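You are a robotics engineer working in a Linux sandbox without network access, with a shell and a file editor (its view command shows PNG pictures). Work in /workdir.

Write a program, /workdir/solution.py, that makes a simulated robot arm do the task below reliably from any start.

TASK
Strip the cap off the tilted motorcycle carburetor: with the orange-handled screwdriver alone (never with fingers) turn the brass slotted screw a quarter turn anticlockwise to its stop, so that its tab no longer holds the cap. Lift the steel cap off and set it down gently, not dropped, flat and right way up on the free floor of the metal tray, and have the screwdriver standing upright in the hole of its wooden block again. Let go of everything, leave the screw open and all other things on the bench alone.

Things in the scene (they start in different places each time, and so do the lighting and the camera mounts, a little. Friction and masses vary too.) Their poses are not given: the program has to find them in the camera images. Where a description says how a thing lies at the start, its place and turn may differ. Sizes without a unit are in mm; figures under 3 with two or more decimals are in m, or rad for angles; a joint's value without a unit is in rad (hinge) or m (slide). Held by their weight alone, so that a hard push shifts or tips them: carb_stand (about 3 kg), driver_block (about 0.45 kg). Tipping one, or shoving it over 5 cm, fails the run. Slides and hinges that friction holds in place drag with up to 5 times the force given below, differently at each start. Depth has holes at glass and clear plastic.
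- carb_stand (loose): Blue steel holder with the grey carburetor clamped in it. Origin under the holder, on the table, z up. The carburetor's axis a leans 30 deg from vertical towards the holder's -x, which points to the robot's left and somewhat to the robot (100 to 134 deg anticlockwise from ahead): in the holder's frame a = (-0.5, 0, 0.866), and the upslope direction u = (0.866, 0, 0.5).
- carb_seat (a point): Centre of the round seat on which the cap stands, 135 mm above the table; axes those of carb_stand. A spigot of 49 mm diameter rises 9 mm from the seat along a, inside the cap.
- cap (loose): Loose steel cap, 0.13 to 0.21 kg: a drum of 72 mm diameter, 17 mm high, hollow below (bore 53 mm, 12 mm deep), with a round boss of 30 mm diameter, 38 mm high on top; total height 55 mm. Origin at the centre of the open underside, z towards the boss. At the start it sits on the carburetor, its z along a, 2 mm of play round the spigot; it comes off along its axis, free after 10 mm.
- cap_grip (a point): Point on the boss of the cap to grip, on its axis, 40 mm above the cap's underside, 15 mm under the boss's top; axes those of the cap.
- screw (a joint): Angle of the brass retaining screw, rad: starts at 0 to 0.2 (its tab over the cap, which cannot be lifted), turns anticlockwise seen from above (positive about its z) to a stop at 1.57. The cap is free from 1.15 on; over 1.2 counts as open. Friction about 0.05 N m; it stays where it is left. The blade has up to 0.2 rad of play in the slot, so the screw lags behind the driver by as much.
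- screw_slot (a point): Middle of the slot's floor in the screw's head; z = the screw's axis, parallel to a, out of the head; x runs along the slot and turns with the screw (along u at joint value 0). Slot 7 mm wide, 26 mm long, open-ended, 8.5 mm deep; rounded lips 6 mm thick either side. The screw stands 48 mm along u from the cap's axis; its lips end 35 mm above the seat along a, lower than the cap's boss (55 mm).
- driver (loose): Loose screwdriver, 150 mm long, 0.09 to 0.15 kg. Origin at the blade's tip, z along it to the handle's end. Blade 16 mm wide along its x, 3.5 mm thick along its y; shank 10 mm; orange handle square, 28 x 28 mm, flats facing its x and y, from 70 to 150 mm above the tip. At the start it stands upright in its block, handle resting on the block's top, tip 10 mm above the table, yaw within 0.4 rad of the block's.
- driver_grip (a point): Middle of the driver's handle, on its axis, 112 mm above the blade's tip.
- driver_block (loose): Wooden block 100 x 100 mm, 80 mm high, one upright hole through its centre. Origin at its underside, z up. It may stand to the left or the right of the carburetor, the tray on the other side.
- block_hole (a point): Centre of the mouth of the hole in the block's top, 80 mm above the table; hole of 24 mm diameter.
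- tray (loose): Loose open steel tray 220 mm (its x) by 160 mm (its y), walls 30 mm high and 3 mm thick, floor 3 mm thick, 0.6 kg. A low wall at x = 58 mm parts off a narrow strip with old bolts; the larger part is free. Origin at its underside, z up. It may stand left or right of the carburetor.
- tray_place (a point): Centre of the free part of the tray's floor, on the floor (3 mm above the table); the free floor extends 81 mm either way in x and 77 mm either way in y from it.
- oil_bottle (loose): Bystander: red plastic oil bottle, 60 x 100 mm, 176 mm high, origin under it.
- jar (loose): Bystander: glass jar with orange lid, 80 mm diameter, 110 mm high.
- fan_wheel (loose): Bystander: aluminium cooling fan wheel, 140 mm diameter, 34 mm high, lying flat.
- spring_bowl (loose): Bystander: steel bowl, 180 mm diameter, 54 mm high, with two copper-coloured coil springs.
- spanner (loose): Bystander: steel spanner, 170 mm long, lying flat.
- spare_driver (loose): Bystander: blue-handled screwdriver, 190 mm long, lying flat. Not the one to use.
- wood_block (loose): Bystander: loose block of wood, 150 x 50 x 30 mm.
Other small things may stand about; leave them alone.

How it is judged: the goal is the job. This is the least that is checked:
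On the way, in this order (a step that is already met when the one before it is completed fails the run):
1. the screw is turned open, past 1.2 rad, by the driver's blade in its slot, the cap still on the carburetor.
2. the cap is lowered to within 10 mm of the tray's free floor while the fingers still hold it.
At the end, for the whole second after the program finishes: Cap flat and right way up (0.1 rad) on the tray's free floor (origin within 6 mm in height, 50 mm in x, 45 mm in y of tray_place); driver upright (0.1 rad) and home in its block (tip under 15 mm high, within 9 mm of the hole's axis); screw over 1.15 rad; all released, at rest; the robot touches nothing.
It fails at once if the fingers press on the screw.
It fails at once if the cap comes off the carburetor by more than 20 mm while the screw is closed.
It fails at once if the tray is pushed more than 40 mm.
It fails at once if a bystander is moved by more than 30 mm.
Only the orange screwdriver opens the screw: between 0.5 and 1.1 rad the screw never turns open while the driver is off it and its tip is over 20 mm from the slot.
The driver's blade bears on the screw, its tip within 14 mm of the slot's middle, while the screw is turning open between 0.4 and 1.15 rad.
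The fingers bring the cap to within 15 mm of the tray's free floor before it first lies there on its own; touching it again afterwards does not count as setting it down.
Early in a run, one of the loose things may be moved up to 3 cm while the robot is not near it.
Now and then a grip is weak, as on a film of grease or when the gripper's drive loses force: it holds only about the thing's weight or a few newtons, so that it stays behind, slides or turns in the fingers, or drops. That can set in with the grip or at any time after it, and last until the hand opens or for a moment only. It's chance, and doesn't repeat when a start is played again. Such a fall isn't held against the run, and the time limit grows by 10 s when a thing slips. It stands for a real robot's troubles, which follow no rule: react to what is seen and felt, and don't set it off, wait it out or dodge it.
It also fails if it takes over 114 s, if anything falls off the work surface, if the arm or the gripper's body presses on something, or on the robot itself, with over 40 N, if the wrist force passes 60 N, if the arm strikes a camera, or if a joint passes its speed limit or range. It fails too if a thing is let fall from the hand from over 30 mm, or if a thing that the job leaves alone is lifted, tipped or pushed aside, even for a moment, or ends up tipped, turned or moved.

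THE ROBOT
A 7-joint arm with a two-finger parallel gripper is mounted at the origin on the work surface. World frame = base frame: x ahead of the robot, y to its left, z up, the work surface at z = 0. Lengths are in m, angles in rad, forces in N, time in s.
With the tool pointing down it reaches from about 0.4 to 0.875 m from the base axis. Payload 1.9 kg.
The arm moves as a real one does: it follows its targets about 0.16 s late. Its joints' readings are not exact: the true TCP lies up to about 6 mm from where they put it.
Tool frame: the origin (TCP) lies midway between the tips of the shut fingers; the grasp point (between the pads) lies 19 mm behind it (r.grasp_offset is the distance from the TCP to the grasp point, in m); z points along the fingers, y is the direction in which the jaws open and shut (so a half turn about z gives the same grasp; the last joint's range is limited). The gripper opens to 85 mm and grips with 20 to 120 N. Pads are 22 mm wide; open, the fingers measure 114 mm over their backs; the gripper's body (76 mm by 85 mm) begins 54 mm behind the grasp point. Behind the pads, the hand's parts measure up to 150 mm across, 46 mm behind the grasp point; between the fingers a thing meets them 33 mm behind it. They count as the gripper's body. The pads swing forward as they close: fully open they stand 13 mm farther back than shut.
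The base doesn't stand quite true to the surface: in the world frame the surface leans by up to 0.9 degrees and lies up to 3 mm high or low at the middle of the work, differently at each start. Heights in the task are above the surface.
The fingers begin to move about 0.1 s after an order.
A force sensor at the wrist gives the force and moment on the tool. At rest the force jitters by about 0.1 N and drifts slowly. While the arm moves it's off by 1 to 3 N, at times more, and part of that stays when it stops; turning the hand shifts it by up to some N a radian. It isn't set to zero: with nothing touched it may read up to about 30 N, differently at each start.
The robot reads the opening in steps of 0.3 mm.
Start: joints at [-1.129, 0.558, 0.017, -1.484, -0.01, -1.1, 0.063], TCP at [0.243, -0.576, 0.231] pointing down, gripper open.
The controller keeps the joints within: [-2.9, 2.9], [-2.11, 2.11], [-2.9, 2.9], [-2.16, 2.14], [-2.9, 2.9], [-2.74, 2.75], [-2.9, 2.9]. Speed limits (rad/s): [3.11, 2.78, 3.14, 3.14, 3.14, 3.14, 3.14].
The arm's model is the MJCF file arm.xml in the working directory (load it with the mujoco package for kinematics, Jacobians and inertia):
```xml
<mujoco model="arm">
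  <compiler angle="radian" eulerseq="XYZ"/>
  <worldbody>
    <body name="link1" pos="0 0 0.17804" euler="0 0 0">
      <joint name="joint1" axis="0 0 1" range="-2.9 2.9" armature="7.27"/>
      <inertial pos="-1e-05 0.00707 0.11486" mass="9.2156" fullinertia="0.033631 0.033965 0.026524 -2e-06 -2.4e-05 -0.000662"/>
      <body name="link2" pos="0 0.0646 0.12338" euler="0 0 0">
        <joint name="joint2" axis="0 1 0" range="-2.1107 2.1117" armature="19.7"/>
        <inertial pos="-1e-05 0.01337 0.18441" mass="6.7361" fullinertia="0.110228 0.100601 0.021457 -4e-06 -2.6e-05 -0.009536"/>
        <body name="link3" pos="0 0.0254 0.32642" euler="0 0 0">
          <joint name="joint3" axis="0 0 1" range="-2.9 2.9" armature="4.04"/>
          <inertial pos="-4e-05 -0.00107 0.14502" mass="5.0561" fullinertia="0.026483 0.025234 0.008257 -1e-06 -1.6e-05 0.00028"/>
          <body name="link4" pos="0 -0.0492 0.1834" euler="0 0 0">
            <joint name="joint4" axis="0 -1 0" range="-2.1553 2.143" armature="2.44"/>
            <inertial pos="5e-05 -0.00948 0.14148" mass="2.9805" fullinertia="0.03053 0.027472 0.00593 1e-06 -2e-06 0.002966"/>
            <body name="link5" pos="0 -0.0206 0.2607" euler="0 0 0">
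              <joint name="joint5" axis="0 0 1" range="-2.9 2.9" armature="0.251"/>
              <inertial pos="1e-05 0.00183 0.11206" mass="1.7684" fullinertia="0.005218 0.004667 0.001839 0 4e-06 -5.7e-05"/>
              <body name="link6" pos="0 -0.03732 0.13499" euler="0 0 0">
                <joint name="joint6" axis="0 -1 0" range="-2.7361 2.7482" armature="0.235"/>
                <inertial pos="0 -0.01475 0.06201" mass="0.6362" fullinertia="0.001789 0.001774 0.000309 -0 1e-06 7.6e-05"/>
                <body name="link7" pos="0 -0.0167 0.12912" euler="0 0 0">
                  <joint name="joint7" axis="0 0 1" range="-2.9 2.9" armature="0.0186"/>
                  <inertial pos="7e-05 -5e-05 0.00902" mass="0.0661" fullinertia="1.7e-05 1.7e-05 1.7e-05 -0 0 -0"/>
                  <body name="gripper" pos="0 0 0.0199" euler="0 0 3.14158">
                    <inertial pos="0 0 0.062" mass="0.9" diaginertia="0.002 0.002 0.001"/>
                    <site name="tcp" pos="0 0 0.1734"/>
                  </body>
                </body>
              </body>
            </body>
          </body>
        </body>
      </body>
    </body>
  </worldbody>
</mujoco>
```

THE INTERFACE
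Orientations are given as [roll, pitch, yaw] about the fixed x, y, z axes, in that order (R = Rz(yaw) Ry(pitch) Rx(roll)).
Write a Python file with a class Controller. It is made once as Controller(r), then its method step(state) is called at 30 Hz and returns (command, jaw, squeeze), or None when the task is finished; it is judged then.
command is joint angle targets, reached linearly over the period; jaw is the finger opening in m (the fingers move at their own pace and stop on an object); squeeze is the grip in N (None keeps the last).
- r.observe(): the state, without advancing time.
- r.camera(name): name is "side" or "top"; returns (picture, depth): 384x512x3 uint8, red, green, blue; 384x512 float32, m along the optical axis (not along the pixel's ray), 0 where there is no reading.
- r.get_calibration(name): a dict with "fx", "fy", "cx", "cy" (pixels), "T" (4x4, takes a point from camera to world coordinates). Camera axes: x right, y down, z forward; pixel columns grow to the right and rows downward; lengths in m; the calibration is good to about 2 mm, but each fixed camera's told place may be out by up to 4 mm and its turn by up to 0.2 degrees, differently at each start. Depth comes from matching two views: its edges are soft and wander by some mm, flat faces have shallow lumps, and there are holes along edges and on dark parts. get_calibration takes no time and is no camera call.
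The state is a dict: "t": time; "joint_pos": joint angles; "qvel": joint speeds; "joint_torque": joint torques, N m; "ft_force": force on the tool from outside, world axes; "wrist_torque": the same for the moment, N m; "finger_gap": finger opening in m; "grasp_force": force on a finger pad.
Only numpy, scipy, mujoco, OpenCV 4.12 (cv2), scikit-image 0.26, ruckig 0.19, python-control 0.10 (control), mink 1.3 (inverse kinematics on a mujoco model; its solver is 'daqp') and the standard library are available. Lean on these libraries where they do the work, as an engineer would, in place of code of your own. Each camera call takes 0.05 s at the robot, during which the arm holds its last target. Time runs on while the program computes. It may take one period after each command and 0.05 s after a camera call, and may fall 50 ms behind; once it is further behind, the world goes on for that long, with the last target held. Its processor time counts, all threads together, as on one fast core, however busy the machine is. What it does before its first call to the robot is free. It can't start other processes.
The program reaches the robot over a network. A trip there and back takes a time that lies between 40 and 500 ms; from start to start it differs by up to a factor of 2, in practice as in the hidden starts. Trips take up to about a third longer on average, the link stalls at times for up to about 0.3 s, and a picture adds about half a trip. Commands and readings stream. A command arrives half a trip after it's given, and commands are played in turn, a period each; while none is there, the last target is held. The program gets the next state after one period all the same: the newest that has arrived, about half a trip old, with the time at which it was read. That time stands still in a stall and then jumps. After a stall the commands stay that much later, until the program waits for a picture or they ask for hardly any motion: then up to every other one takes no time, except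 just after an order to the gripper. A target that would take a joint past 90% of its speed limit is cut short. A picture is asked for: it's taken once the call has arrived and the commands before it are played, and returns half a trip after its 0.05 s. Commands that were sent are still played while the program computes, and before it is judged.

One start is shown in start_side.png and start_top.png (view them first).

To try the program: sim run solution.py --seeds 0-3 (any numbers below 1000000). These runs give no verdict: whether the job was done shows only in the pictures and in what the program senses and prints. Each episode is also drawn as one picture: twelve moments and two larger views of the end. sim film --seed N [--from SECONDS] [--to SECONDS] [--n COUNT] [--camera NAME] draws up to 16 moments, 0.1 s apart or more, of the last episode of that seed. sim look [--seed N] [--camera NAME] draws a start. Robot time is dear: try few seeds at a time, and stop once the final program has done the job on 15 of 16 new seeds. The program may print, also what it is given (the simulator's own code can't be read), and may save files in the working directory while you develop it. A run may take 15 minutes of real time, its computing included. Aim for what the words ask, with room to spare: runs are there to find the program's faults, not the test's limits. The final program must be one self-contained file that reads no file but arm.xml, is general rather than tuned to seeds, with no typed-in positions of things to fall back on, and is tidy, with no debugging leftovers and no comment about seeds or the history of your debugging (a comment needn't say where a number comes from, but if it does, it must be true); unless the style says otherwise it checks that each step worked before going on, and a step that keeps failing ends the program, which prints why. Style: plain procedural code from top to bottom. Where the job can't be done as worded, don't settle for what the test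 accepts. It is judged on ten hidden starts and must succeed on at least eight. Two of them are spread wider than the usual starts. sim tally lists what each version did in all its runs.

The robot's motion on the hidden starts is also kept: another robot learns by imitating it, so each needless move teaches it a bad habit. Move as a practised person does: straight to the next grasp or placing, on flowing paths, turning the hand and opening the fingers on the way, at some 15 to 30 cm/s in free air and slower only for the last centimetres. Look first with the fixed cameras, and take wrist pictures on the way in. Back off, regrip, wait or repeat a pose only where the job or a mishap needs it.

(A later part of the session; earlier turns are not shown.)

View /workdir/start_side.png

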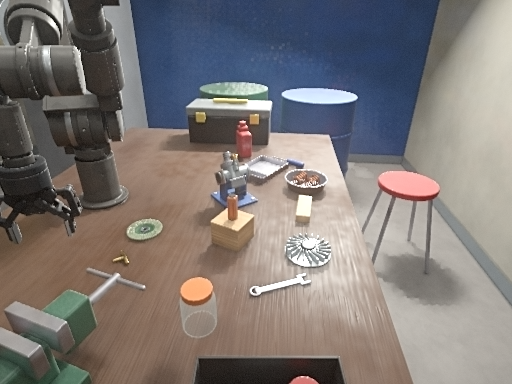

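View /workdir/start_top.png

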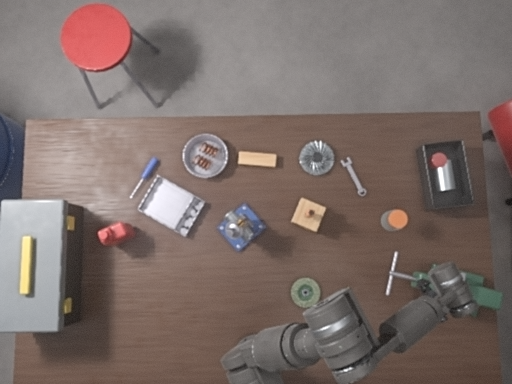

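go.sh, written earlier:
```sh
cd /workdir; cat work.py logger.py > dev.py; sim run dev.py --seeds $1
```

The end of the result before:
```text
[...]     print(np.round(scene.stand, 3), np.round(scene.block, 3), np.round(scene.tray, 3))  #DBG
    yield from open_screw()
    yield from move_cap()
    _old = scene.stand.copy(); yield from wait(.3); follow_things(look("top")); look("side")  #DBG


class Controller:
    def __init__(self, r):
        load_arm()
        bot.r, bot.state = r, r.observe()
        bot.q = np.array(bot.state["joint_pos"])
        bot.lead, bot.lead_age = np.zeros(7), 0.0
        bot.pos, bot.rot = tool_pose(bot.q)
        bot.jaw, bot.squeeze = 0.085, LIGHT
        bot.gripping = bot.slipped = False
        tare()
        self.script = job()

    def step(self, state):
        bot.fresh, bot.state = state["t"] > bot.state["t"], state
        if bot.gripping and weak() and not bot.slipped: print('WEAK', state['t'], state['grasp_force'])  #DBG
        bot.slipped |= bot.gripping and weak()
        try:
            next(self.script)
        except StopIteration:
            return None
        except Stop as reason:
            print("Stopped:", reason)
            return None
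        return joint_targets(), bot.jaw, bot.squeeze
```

```bash
cd /workdir && ls pics | tail -30; cat go.sh; cat logger.py; sim tally | tail -15; sim --help
```

View /workdir/pics/film_40_10.png

```text
film_25_2.png
film_25_3.png
film_25_4.png
film_29_2.png
film_29_3.png
film_29_4.png
film_29_5.png
film_32_4.png
film_32_5.png
film_32_6.png
film_36_5.png
film_36_6.png
film_36_7.png
film_36_8.png
film_40_10.png
film_40_7.png
film_40_8.png
film_40_9.png
look_1.png
look_2.png
p0.png
p1.png
p2.png
p3.png
p4.png
part_0_1.png
part_1_2.png
z0.png
z1.png
z2.png
cd /workdir; cat work.py logger.py > dev.py; sim run dev.py --seeds $1

import pickle as _pk
_Inner = Controller
class _R:
    def __init__(s, r): s._r, s.f, s.k = r, None, 0; s.grasp_offset = r.grasp_offset
    def put(s, kind, x): _pk.dump((kind, x), s.f); s.f.flush()
    def observe(s): return s._r.observe()
    def get_calibration(s, n): return s._r.get_calibration(n)
    def camera(s, n):
        im, d = s._r.camera(n); c = s._r.get_calibration(n)
        if s.f is None:
            name = 'data/run_%05d.pk' % (int(abs(c['T'][0][3]) * 1e7) % 100000); print('log', name); s.f = open('/workdir/' + name, 'wb')
        s.put('pics', dict(name=n, im=im, d=d, cal=c, k=s.k, state=s._r.observe(), pos=bot.pos.copy(), rot=bot.rot.copy(), q=bot.q.copy(), tool=np.array(getattr(bot, 'tool', np.zeros(3)))))
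        return im, d
class Controller:
    def __init__(s, r): s.r = _R(r); s.c = _Inner(s.r)
    def step(s, st):
        out = s.c.step(st)
        g = s.c.script; names = []
        while g is not None and getattr(g, 'gi_frame', None): names.append(g.gi_code.co_name); g = g.gi_yieldfrom
        s.r.k += 1
        s.r.put('steps', dict(st, cpos=bot.pos.copy(), crot=bot.rot.copy(), cq=bot.q.copy(), jaw=bot.jaw, squeeze=bot.squeeze, tool=np.array(getattr(bot, 'tool', np.zeros(3))), where='/'.join(names[1:])))
        return out
version 1, grab.py: 1 runs, on seeds 0; peak wrist force 0 N, highest fall 0 mm, largest shift of a thing to be left alone 0 mm
version 2, grab.py: 11 runs, on seeds 1-11; peak wrist force 0 N, highest fall 0 mm, largest shift of a thing to be left alone 0 mm
version 3, dev.py: 2 runs, on seeds 0-1; peak wrist force 22 N, highest fall 0 mm, largest shift of a thing to be left alone 0 mm
version 4, dev.py: 2 runs, on seeds 0-1; peak wrist force 61 N, highest fall 0 mm, largest shift of a thing to be left alone 0 mm
version 5, dev.py: 3 runs, on seeds 0-2; peak wrist force 70 N, highest fall 0 mm, largest shift of a thing to be left alone 171 mm
version 6, dev.py: 2 runs, on seeds 1-2; peak wrist force 20 N, highest fall 0 mm, largest shift of a thing to be left alone 0 mm
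version 7, dev.py: 4 runs, on seeds 1-4; peak wrist force 60 N, highest fall 3 mm, largest shift of a thing to be left alone 0 mm
version 8, dev.py: 4 runs, on seeds 2-5; peak wrist force 54 N, highest fall 2 mm, largest shift of a thing to be left alone 0 mm
version 9, dev.py: 3 runs, on seeds 4-6; peak wrist force 63 N, highest fall 8 mm, largest shift of a thing to be left alone 0 mm
version 10, dev.py: 4 runs, on seeds 5-8; peak wrist force 53 N, highest fall 0 mm, largest shift of a thing to be left alone 13 mm
version 11, dev.py: 4 runs, on seeds 7-10; peak wrist force 26 N, highest fall 0 mm, largest shift of a thing to be left alone 0 mm
The program as it stands hasn't run.
usage: sim [-h] {run,look,film,tally} ...

positional arguments:
  {run,look,film,tally}

options:
  -h, --help            show this help message and exit
```

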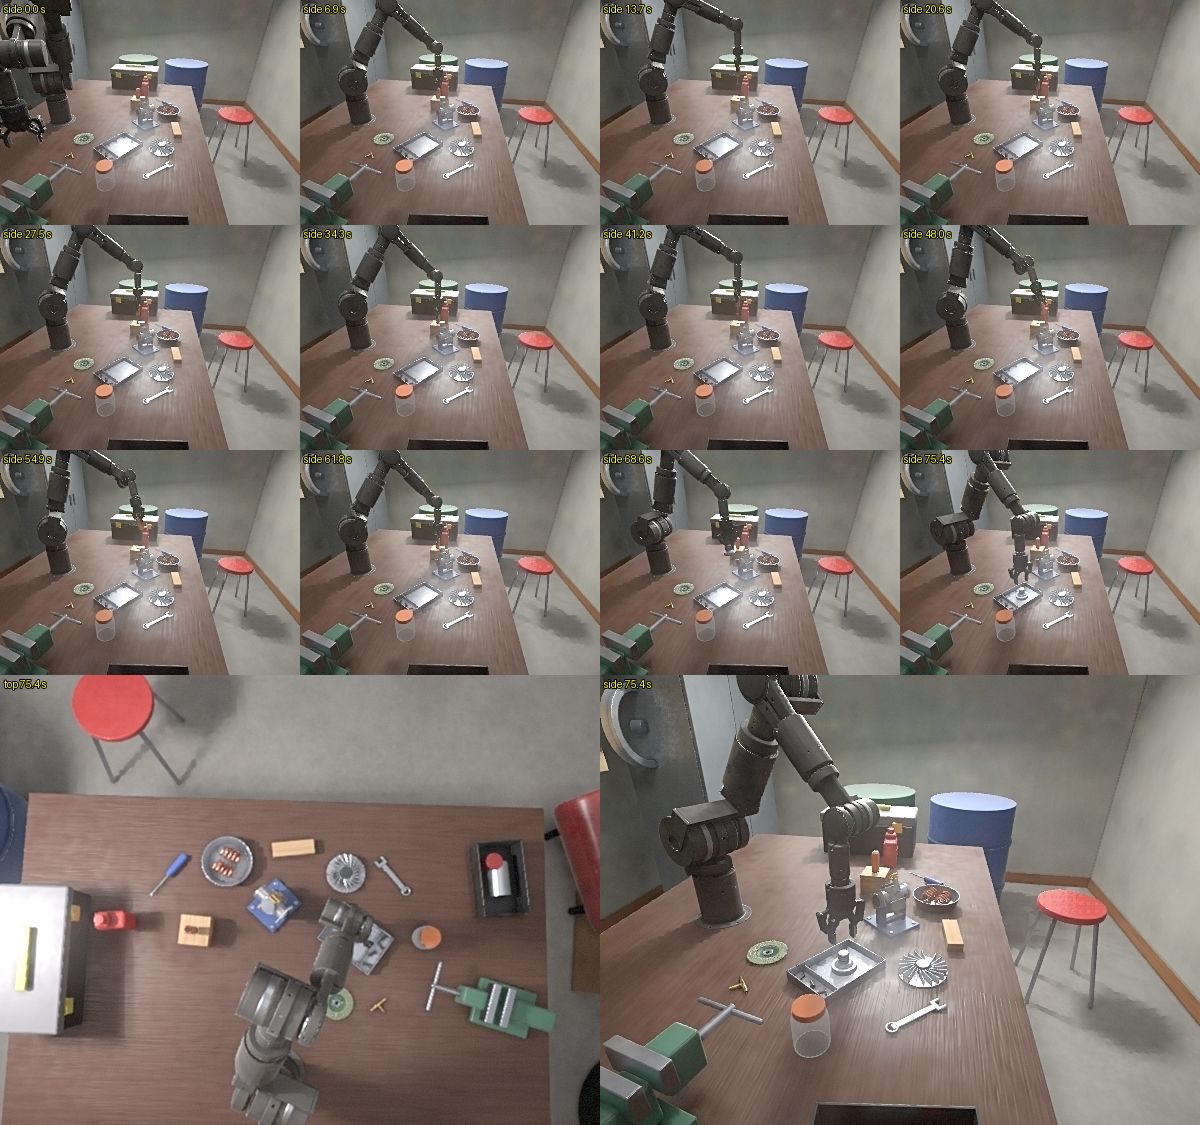

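```bash
cd /workdir && f=$(grep -l "run_38287" /tmp/bash_jobs.*/*/stdout | head -3); echo $f; for x in $f; do grep -q "in hand" $x && cat $x; done | head -150; cat off.py; cat pics.py
```

```text

import pickle, numpy as np, cv2, importlib
import work as W
from work import *
class FR:
    grasp_offset=0.0187
    def camera(s,n): return s.q[0]['im'],s.q[0]['d']
    def get_calibration(s,n): return s.q.pop(0)['cal']
def setup(name):
    L=__import__('rd').read(name); load_arm(); scene.screw=.1; bot.r=FR(); bot.r.q=L['pics'][:2]; assert survey(); return L
def V(p): bot.r.q=[p]; return look(p['name'])
def px(view,p):
    l=(p-view.eye)@view.rot; return l[...,:2]/l[...,2:]*view.focal+view.centre
import sys,pickle
from per import *
from plot import fk
def view(p): c=p['cal']; return make_view(p['im'],p['d'],[c[k] for k in('fx','fy','cx','cy')],np.array(c['T']))
if __name__=='__main__':
  rows=[]
  for name in sys.argv[1:]:
    L=__import__('rd').read(name); ims=[]
    for p in L['pics'][2:]:
        v=view(p); pos,R=fk(p['state']['joint_pos']); tip=pos+R[:,2]*.1063
        u,w=project(v,pos+R[:,2]*.07).astype(int); im=cv2.resize(p['im'][w-40:w+40,u-40:u+40,::-1],None,fx=5,fy=5,interpolation=cv2.INTER_CUBIC)
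        for x in (tip,tip-R[:,2]*.07,pos): cv2.circle(im,tuple(((project(v,x)-[u-40,w-40])*5+2).astype(int)),2,(0,255,0),-1)
        ims.append(im)
    while len(ims)%5: ims.append(0*im)
    rows+=[np.hstack(ims[k:k+5]) for k in range(0,len(ims),5)]
  cv2.imwrite('pics/z0.png',np.vstack(rows))
```

```bash
cd /workdir && python pk.py 38287; python pics.py 38287; python - <<'E'
import rd,numpy as np
from off import *
L=setup('38287')
print(scene.block,scene.handle_seen)
for i,p in enumerate(L['pics']): print(i,p['name'],round(p['state']['t'],1),np.round(p['pos'],4),np.round(tool_pose(p['state']['joint_pos'])[0],4),p['tool'])
last=None
for s in L['steps']:
    if s['where']!=last and 8<s['t']<42:
        last=s['where']; pos,R=tool_pose(s['joint_pos'])
        print(round(s['t'],1),last,np.round((pos+R@s['tool'])*1000,1),np.round(s['tool']*1000,1),round(s['grasp_force']),np.round(R[:,2],3))
E
```

View /workdir/pics/z0.png

```text
38287
      0.0  4.8 F  2.7 qv 0.68 open_screw/pick_driver/move
      4.8  0.3 F  1.6 qv 0.46 open_screw/pick_driver/wait
      5.1  2.5 F  2.5 qv 0.26 open_screw/pick_driver
      7.6  0.1 F  2.1 qv 0.05 open_screw/pick_driver/wait
      7.8  0.4 F 13.7 qv 0.05 open_screw/pick_driver/grip
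      8.2  1.8 F 13.2 qv 0.69 open_screw/carry_to_screw/move
     10.1  0.2 F  2.3 qv 0.81 open_screw/carry_to_screw/move/brake
     10.3  4.4 F  3.1 qv 0.84 open_screw/return_driver/enter_hole/move
     14.8  0.2 F  2.3 qv 0.11 open_screw/return_driver/enter_hole/settle
     15.1  3.4 F  2.4 qv 0.04 open_screw/return_driver/enter_hole/press
     18.4  1.3 F  9.6 qv 0.09 open_screw/return_driver/enter_hole/move
     19.8  0.5 F  2.5 qv 0.07 open_screw/return_driver/enter_hole/settle
     20.4  1.1 F  2.1 qv 0.01 open_screw/return_driver/enter_hole/press
     21.6  1.4 F 11.5 qv 0.09 open_screw/return_driver/enter_hole/move
     22.9  0.3 F  2.4 qv 0.08 open_screw/return_driver/enter_hole/settle
     23.3  1.2 F  2.2 qv 0.04 open_screw/return_driver/enter_hole/press
     24.5  1.3 F 12.6 qv 0.09 open_screw/return_driver/enter_hole/move
     25.8  0.6 F  2.3 qv 0.11 open_screw/return_driver/enter_hole/settle
     26.4  2.2 F  2.1 qv 0.02 open_screw/return_driver/enter_hole/press
     28.7  1.5 F  2.5 qv 0.11 open_screw/return_driver/move
     30.2  4.9 F  2.3 qv 0.09 open_screw/return_driver/press
     35.1  0.4 F 12.8 qv 0.03 open_screw/return_driver/release
     35.6  1.0 F  2.5 qv 0.33 open_screw/pick_driver/move
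     36.6  0.1 F  2.4 qv 0.26 open_screw/pick_driver/wait
     36.8  2.4 F  2.5 qv 0.21 open_screw/pick_driver
     39.3  0.0 F  2.1 qv 0.05 open_screw/pick_driver/wait
     39.4  0.4 F  2.3 qv 0.06 open_screw/pick_driver/grip
     39.8  2.7 F 14.6 qv 0.78 open_screw/carry_to_screw/move
     42.5  0.2 F  2.3 qv 0.24 open_screw/carry_to_screw/wait
     42.7  1.3 F  2.1 qv 0.12 open_screw/insert_blade/lower_blade/move
     44.1  2.7 F  2.0 qv 0.09 open_screw/insert_blade/lower_blade/press
     46.8  5.5 F 25.8 qv 0.58 open_screw/turn_screw
     52.4  1.0 F  6.2 qv 0.46 open_screw/turn_screw/move
     53.4  4.1 F  4.2 qv 0.71 open_screw/return_driver/enter_hole/move
     57.5  2.0 F  2.2 qv 0.08 open_screw/return_driver/enter_hole/press
     59.5  1.2 F  2.3 qv 0.21 open_screw/return_driver/move
     60.8  1.1 F  2.3 qv 0.10 open_screw/return_driver/press
     61.9  0.4 F 13.1 qv 0.01 open_screw/return_driver/release
     62.4  2.7 F  2.8 qv 1.33 move_cap/pick_cap/move
     65.1  0.1 F  1.6 qv 0.29 move_cap/pick_cap/wait
     65.2  0.6 F 24.7 qv 0.20 move_cap/pick_cap/grip
     65.8  1.0 F 20.6 qv 0.08 move_cap/pick_cap
     66.8  3.2 F  3.0 qv 1.45 move_cap/place_cap
     70.1  1.3 F  2.6 qv 0.18 move_cap/place_cap/press
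     71.5  0.4 F 13.6 qv 0.02 move_cap/place_cap/release
     71.9  0.8 F  1.5 qv 0.31 move_cap/place_cap/move
     72.8  0.2 F  1.5 qv 0.31 wait
     73.0  0.0 F  1.3 qv 0.14 
[ 0.49210447  0.30442712 -0.08377084] [0.49333993 0.31262203]
0 top 0.3 [ 0.2426 -0.5756  0.2304] [ 0.2426 -0.5756  0.2304] [0. 0. 0.]
1 side 0.7 [ 0.2426 -0.5756  0.2304] [ 0.2426 -0.5756  0.2304] [0. 0. 0.]
2 side 5.5 [0.4942 0.3025 0.2018] [0.4938 0.3015 0.2018] [0.     0.     0.1033]
3 top 12.3 [0.4878 0.3099 0.2969] [0.489  0.3056 0.2974] [0.     0.     0.1033]
4 side 13.0 [0.4878 0.3091 0.2969] [0.4878 0.3097 0.297 ] [0.     0.     0.1033]
5 side 37.2 [0.494  0.3019 0.2018] [0.4935 0.3022 0.2019] [0.     0.     0.1033]
6 top 43.1 [0.5502 0.0798 0.3034] [0.5503 0.0794 0.3039] [0.     0.     0.1033]
7 top 56.6 [0.4874 0.3065 0.2119] [0.4883 0.3074 0.2147] [0.     0.     0.1033]
8 top 73.5 [ 0.4936 -0.2341  0.0984] [ 0.4932 -0.2338  0.0978] [0.     0.     0.0243]
9 side 73.9 [ 0.4936 -0.2341  0.0984] [ 0.4932 -0.2348  0.0985] [0.     0.     0.0243]
8.0 open_screw/pick_driver/grip [484.6 312.7  13.8] [  0.    0.  103.3] 0 [-0.011  0.01  -1.   ]
8.2 open_screw/carry_to_screw/move [484.7 312.7  13.8] [  0.    0.  103.3] 70 [-0.011  0.01  -1.   ]
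10.1 open_screw/carry_to_screw/move/brake [511.3 250.6 201.8] [  0.    0.  103.3] 29 [ 0.108 -0.059 -0.992]
10.3 open_screw/return_driver/enter_hole/move [533.4 187.7 213. ] [  0.    0.  103.3] 73 [ 0.2   -0.143 -0.969]
14.8 open_screw/return_driver/enter_hole/settle [485.1 311.5 103. ] [ -2.    0.  107.3] 73 [-0.012  0.009 -1.   ]
15.1 open_screw/return_driver/enter_hole/press [485.4 311.7  96.2] [ -2.    0.  107.3] 73 [-0.011  0.01  -1.   ]
18.4 open_screw/return_driver/enter_hole/move [485.3 311.6  83.1] [ -2.    0.  107.3] 74 [-0.011  0.01  -1.   ]
19.8 open_screw/return_driver/enter_hole/settle [483.3 312.7  93.1] [ -2.    0.  107.3] 73 [-0.007  0.011 -1.   ]
20.4 open_screw/return_driver/enter_hole/press [480.3 311.6  87.5] [ -2.    0.  107.3] 73 [-0.008  0.01  -1.   ]
21.6 open_screw/return_driver/enter_hole/move [479.9 311.3  83.4] [ -2.    0.  107.3] 74 [-0.01   0.009 -1.   ]
22.9 open_screw/return_driver/enter_hole/settle [487.1 314.1  94.6] [ -2.    0.  107.3] 73 [-0.005  0.012 -1.   ]
23.3 open_screw/return_driver/enter_hole/press [490.6 310.1  87.2] [ -2.    0.  107.3] 73 [-0.012  0.007 -1.   ]
24.5 open_screw/return_driver/enter_hole/move [492.6 310.9  83.9] [ -2.    0.  107.3] 73 [-0.009  0.01  -1.   ]
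25.8 open_screw/return_driver/enter_hole/settle [489.5 307.2  94.5] [ -2.    0.  107.3] 73 [-0.008  0.012 -1.   ]
26.4 open_screw/return_driver/enter_hole/press [485.5 303.6  88.7] [ -2.    0.  107.3] 73 [-0.008  0.012 -1.   ]
28.7 open_screw/return_driver/move [484.9 303.2  80.8] [ -2.    0.  107.3] 73 [-0.011  0.01  -1.   ]
30.2 open_screw/return_driver/press [484.6 303.3  34.8] [ -2.    0.  107.3] 73 [-0.011  0.009 -1.   ]
35.1 open_screw/return_driver/release [484.3 303.6  14.8] [ -2.    0.  107.3] 74 [-0.01   0.009 -1.   ]
35.6 open_screw/pick_driver/move [486.7 303.6  18.5] [  0.    0.  103.3] 0 [-0.01  0.01 -1.  ]
36.6 open_screw/pick_driver/wait [483.9 302.5  77.3] [  0.    0.  103.3] 0 [-0.014  0.009 -1.   ]
36.8 open_screw/pick_driver [486.2 304.3  91.4] [  0.    0.  103.3] 0 [-0.012  0.011 -1.   ]
39.3 open_screw/pick_driver/wait [485.8 308.2  20.3] [  0.    0.  103.3] 0 [-0.009  0.008 -1.   ]
39.4 open_screw/pick_driver/grip [485.8 308.2  18.2] [  0.    0.  103.3] 0 [-0.009  0.008 -1.   ]
39.8 open_screw/carry_to_screw/move [485.3 308.8  13.7] [  0.    0.  103.3] 69 [-0.01  0.01 -1.  ]
```

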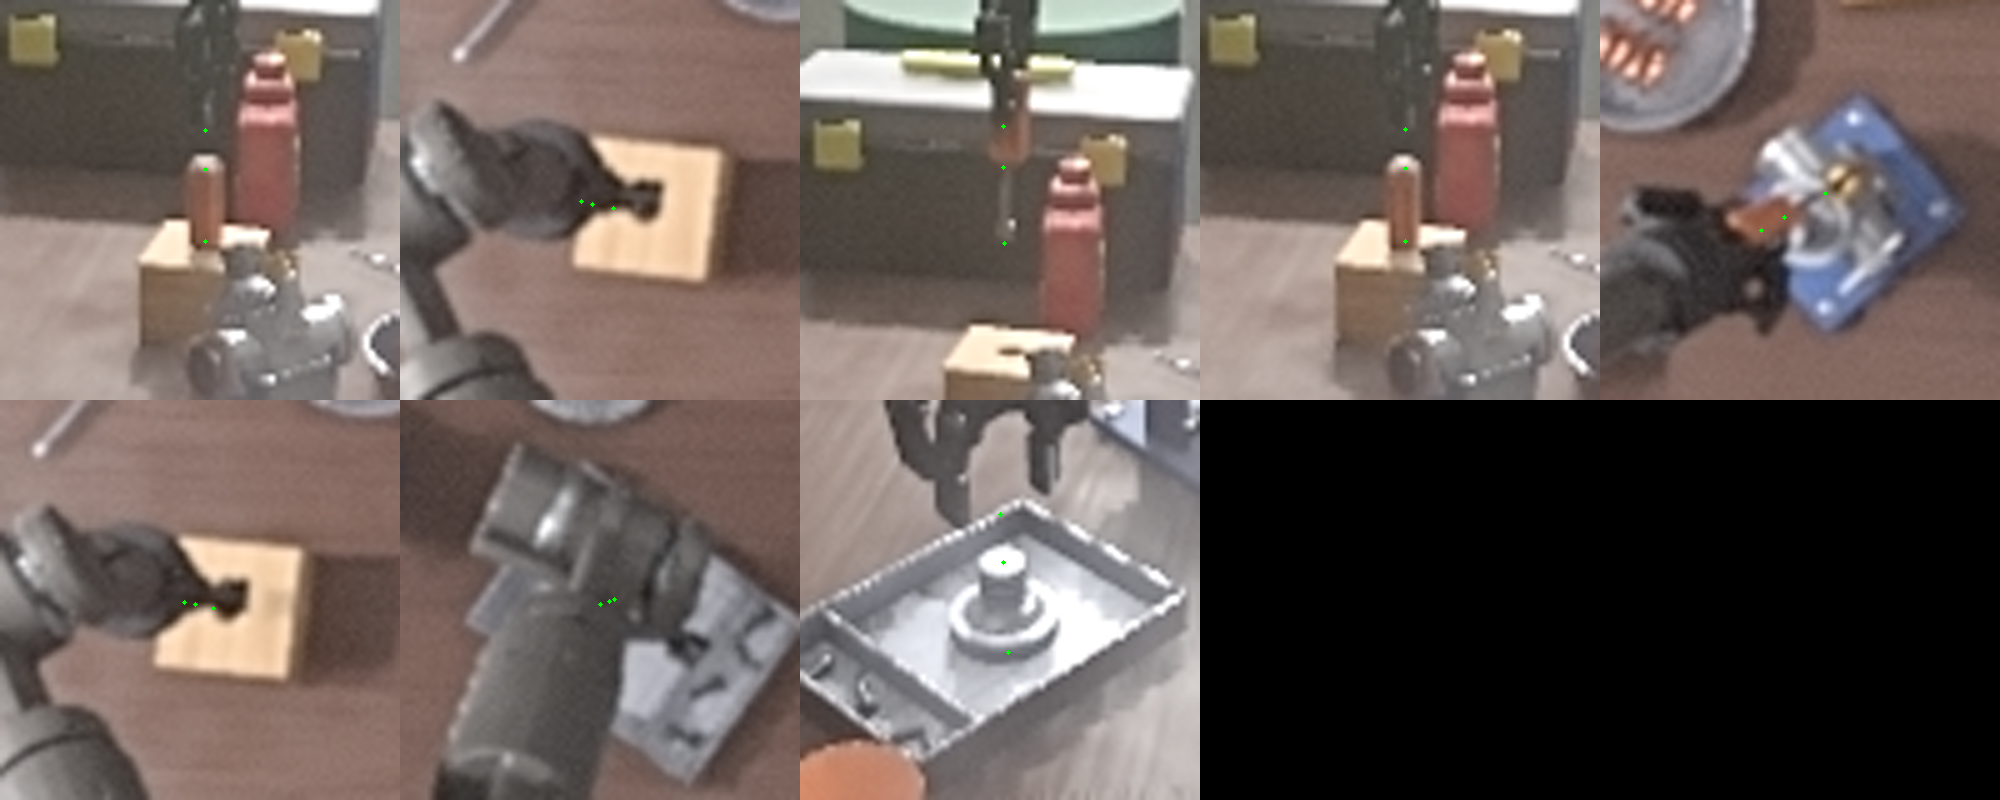

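```bash
cd /workdir && cat > t9.py <<'E'
import sys,io,contextlib
from off import *
for n in sys.argv[1:]:
    with contextlib.redirect_stdout(io.StringIO()):
        L=setup(n); blk=scene.block.copy(); out=[]; first=scene.handle_seen.copy()
        for p in L['pics'][2:]:
            v=V(p); pos,R=tool_pose(p['state']['joint_pos'])
            if p['name']=='side' and abs(pos[2]-.2)<.02 and np.linalg.norm(pos[:2]-blk[:2])<.03:
                h,hd=standing_handle(v,blk[:2]),hand_seen(v,pos)
                if h is not None and hd is not None: out.append(('e1',np.round((h-(hd-pos[:2])-.127*scene.up[:2]-blk[:2])*1000,1),'handle',np.round((h-.127*scene.up[:2]-blk[:2])*1000,1),'hand',np.round((hd-pos[:2])*1000,1)))
            if p['name']=='top' and R[2,2]>-.93 and p['tool'][2]>.09:
                s=handle_shift(v,pos+R@p['tool'],R)
                if s is not None:
                    s2=s-R[:,2]*s[2]/R[2,2]
                    out.append(('e2',np.round(-s*1000,1),np.round(-s2[:2]*1000,1)))
    print(n,np.round(blk,3),'first',np.round((first-.127*scene.up[:2]-blk[:2])*1000,1))
    for o in out: print('    ',*o)
E
python t9.py 47743 22257 40619 46842 62448 86924 59091 37123 98363 59952 38287
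```

```text
Traceback (most recent call last):
  File "/workdir/t9.py", line 11, in <module>
    if p['name']=='top' and R[2,2]>-.93 and p['tool'][2]>.09:
                                            ~^^^^^^^^
KeyError: 'tool'
```

```bash
cd /workdir && sed -i "s/pos,R=tool_pose(p\['state'\]\['joint_pos'\])/pos,R=tool_pose(p['state']['joint_pos']); p.setdefault('tool',np.array([0,0,.1033]))/" t9.py; python t9.py 47743 22257 40619 46842 62448 86924 59091 37123 98363 59952 38287
```

```text
47743 [ 0.427 -0.234 -0.135] first [ -0.1 -11.2]
     e1 [-3.8 -1.1] handle [-0.8 -9.6] hand [ 3.  -8.5]
     e2 [-6.   0.5 -0.2] [-6.   0.6]
     e2 [-6.1 -0.2  0.2] [-6.1 -0.3]
     e1 [-13.6  43.6] handle [-11.8  36. ] hand [ 1.8 -7.6]
22257 [ 0.507  0.351 -0.168] first [  6.5 -16.9]
     e1 [ 1.4 -9.9] handle [  7.  -14.1] hand [ 5.6 -4.1]
     e2 [-0.3 -4.   1.8] [ 0.3 -4.8]
40619 [ 0.469 -0.283 -0.525] first [-3.5 -0.7]
     e1 [-6.2 -2.1] handle [-3.2 -2. ] hand [3. 0.]
     e2 [-8.   1.5 -3.5] [-9.3  3. ]
46842 [ 0.407 -0.213 -0.02 ] first [0.1 4.7]
     e1 [2.6 2.2] handle [1.  4.3] hand [-1.6  2.1]
     e2 [-0.   6.7 -3.3] [-1.1  8.3]
62448 [0.456 0.412 0.503] first [0.8 0.7]
     e1 [ 2.9 10.8] handle [3.1 3.8] hand [ 0.2 -7. ]
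     e2 [ 0.5 -4.   2.3] [ 0.5 -5.4]
86924 [ 0.503 -0.276 -0.429] first [ 1.1 -7.2]
     e1 [ 3.4 -2.4] handle [ 0.9 -8.1] hand [-2.5 -5.7]
     e2 [-3.5  0.1 -1.1] [-3.8  0.6]
     e1 [ 0.3 -3. ] handle [-0.6 -9. ] hand [-0.9 -6. ]
     e2 [-4.5  1.8 -2.2] [-5.2  2.8]
59091 [ 0.417 -0.217  0.289] first [1.8 8.2]
     e1 [2.5 4.1] handle [1.9 8.5] hand [-0.6  4.3]
     e2 [ 1.2  1.7 -0.6] [1. 2.]
     e1 [ 0.7 -2.7] handle [4.  3.6] hand [3.2 6.3]
     e2 [ 0.9  5.  -2.5] [0.4 6.3]
37123 [ 0.421  0.307 -0.058] first [-3.2  3.2]
     e1 [-2.4  5.4] handle [-0.9  0.5] hand [ 1.5 -4.9]
     e1 [-4.9  5.5] handle [-2.3  8.3] hand [2.6 2.8]
     e2 [-1.2  5.4 -3.1] [-1.4  7.2]
98363 [ 0.477 -0.362 -0.325] first [  1.1 -11.6]
     e1 [ 2.  -2.5] handle [  0.6 -12.1] hand [-1.3 -9.6]
     e2 [-2.2  2.3 -1.8] [-3.  3.]
59952 [ 0.507 -0.337 -0.676] first [-5.7 -2.8]
     e1 [-0.2 -2.6] handle [-4.4 -3.7] hand [-4.2 -1.2]
     e2 [-8.3  0.5 -2. ] [-8.7  1.6]
38287 [ 0.492  0.304 -0.084] first [-0.1  9.4]
     e1 [-7.3  8.3] handle [-3.7 13.5] hand [3.7 5.3]
     e1 [-6.8  4.1] handle [-4.7 10.8] hand [2.1 6.7]
     e2 [-0.6  1.7 -1. ] [-1.   2.1]
```

```bash
cd /workdir && python - <<'E'
from ed import *
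between("    moved = handle - scene.handle_seen\n", "    # The pads close while they slide down", '''    sight, moved = unit(handle - side.eye[:2]), handle - scene.handle_seen
    print('handle moved', np.round(moved * 1000, 1), 'hand', np.round((hand - tcp[:2]) * 1000, 1))  #DBG
    if not scene.pick and (abs(moved @ sight) > 0.010 or np.linalg.norm(across(moved, sight)) > 0.004):
        follow_things(look("top"))
        if not scene.block_fresh:
            scene.block[:2] += moved
    # Seeing hand and handle in one picture leaves out the errors of both camera and arm,
    # but along the line of sight the side camera is trusted the less, the farther off they are.
    scene.side_offset = handle - scene.block[:2] if hand is None else hand - tcp[:2]
    offset = scene.block[:2] - (handle - scene.side_offset - HANDLE_SEEN * up[:2])
    trust = 1 / (1 + (np.linalg.norm(home - side.eye) / SIDE_RANGE) ** 4)
    offset = across(offset, sight) + trust * (offset @ sight) * sight
    home = on_table(scene.block[:2] - offset, TIP_AT_HOME)
    if not scene.pick:
        scene.block_offset, scene.offset = offset, np.r_[offset, 0.0]
    print('c1', np.round(offset * 1000, 1), round(trust, 2))  #DBG
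''')
rep("abs(side.tall - 0.127)","abs(side.tall - HANDLE_SEEN)")
rep("BLOB_ALONG = 0.124 ","HANDLE_SEEN = 0.127  # height at which the side camera measures the standing handle\nSIDE_RANGE = 1.0  # distance at which the side camera's depth is trusted by half\nBLOB_ALONG = 0.124 ")
rep('''    print('home vs pick\'''','''    # The pads centre the driver, so across them the offset found at the screw counts as well.
    home = home + rot[:, 1] * ((np.r_[scene.block_offset, 0.0] - scene.offset) @ rot[:, 1]) / 2
    print('home vs pick\'''')
save()
E
grep -n "def between" -A8 ed.py; sed -n '/^def pick_driver/,/^def slot_pose/p' work.py; python - <<'E'
from off import *
for n in ('38287','46842','98363','62448'):
    L=setup(n); print(scene.first_side.eye, np.linalg.norm(on_table(scene.block[:2],.01)-scene.first_side.eye))
E
```

```text
2:def between(a,b,new):
3-    global s
4-    i=s.index(a); j=s.index(b,i); s=s[:i]+new+s[j:]
5-def rep(a,b):
6-    global s
7-    assert a in s,a
8-    s=s.replace(a,b)
9-def save(): open('/workdir/work.py','w').write(s)
def pick_driver():
    bot.tool = np.array([0.0, 0.0, DRIVER_GRIP - bot.r.grasp_offset])
    up, home = scene.up, on_table(scene.block[:2], TIP_AT_HOME)
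    rot = nearest_grasp(home, up, heading(scene.block[2] + scene.driver_turned))
    bot.jaw, bot.squeeze = 0.064, LIGHT
    over, legs = home + 0.085 * up, []
    if scene.pick and (aimed() - home) @ up < 0.05:
        legs = [(aimed() - 0.075 * bot.rot[:, 2], bot.rot, 0.2)]
    elif passes_carb(aimed(), over, 0.16):
        legs = [(over + 0.05 * up, rot, FAST)]
    yield from move(*legs, (over, rot, FAST))
    yield from wait(0.15)
    side = look("side")
    tcp = tool_pose(bot.r.observe()["joint_pos"])[0]
    handle, hand = standing_handle(side, scene.block[:2]), hand_seen(side, tcp)
    if handle is None:
        raise Stop("the driver is not standing in its block")
    sight, moved = unit(handle - side.eye[:2]), handle - scene.handle_seen
    print('handle moved', np.round(moved * 1000, 1), 'hand', np.round((hand - tcp[:2]) * 1000, 1))  #DBG
    if not scene.pick and (abs(moved @ sight) > 0.010 or np.linalg.norm(across(moved, sight)) > 0.004):
        follow_things(look("top"))
        if not scene.block_fresh:
            scene.block[:2] += moved
    # Seeing hand and handle in one picture leaves out the errors of both camera and arm,
    # but along the line of sight the side camera is trusted the less, the farther off they are.
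    scene.side_offset = handle - scene.block[:2] if hand is None else hand - tcp[:2]
    offset = scene.block[:2] - (handle - scene.side_offset - HANDLE_SEEN * up[:2])
    trust = 1 / (1 + (np.linalg.norm(home - side.eye) / SIDE_RANGE) ** 4)
    offset = across(offset, sight) + trust * (offset @ sight) * sight
    home = on_table(scene.block[:2] - offset, TIP_AT_HOME)
    if not scene.pick:
        scene.block_offset, scene.offset = offset, np.r_[offset, 0.0]
    print('c1', np.round(offset * 1000, 1), round(trust, 2))  #DBG
    # The pads close while they slide down the handle, which turns it square to them.
    for point, rot in route((home + 0.045 * up, rot, NEAR), (home + 0.025 * up, rot, NEAR), (home, rot, 0.025)):
        command(point, rot)
        bot.jaw = np.interp((point - home) @ up, [0.003, 0.022, 0.036], [HANDLE_WIDTH + 0.0007, 0.038, 0.064])
        yield
    scene.pick, scene.block_fresh = SimpleNamespace(home=home, rot=rot), False
    yield from wait(0.1)
    if not (yield from grip(HANDLE_WIDTH, FIRM)):
        raise Mishap("no firm, square grip on the driver")


def slot_pose():
[ 0.73240376 -1.06474297  0.64710266] 1.5275901718764326
[ 0.67902428 -1.05887423  0.60894442] 1.0734083420256944
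[ 0.72710299 -1.07459724  0.65253998] 0.9912470534362225
[ 0.72948111 -1.08837669  0.64830496] 1.6535769196213417
```

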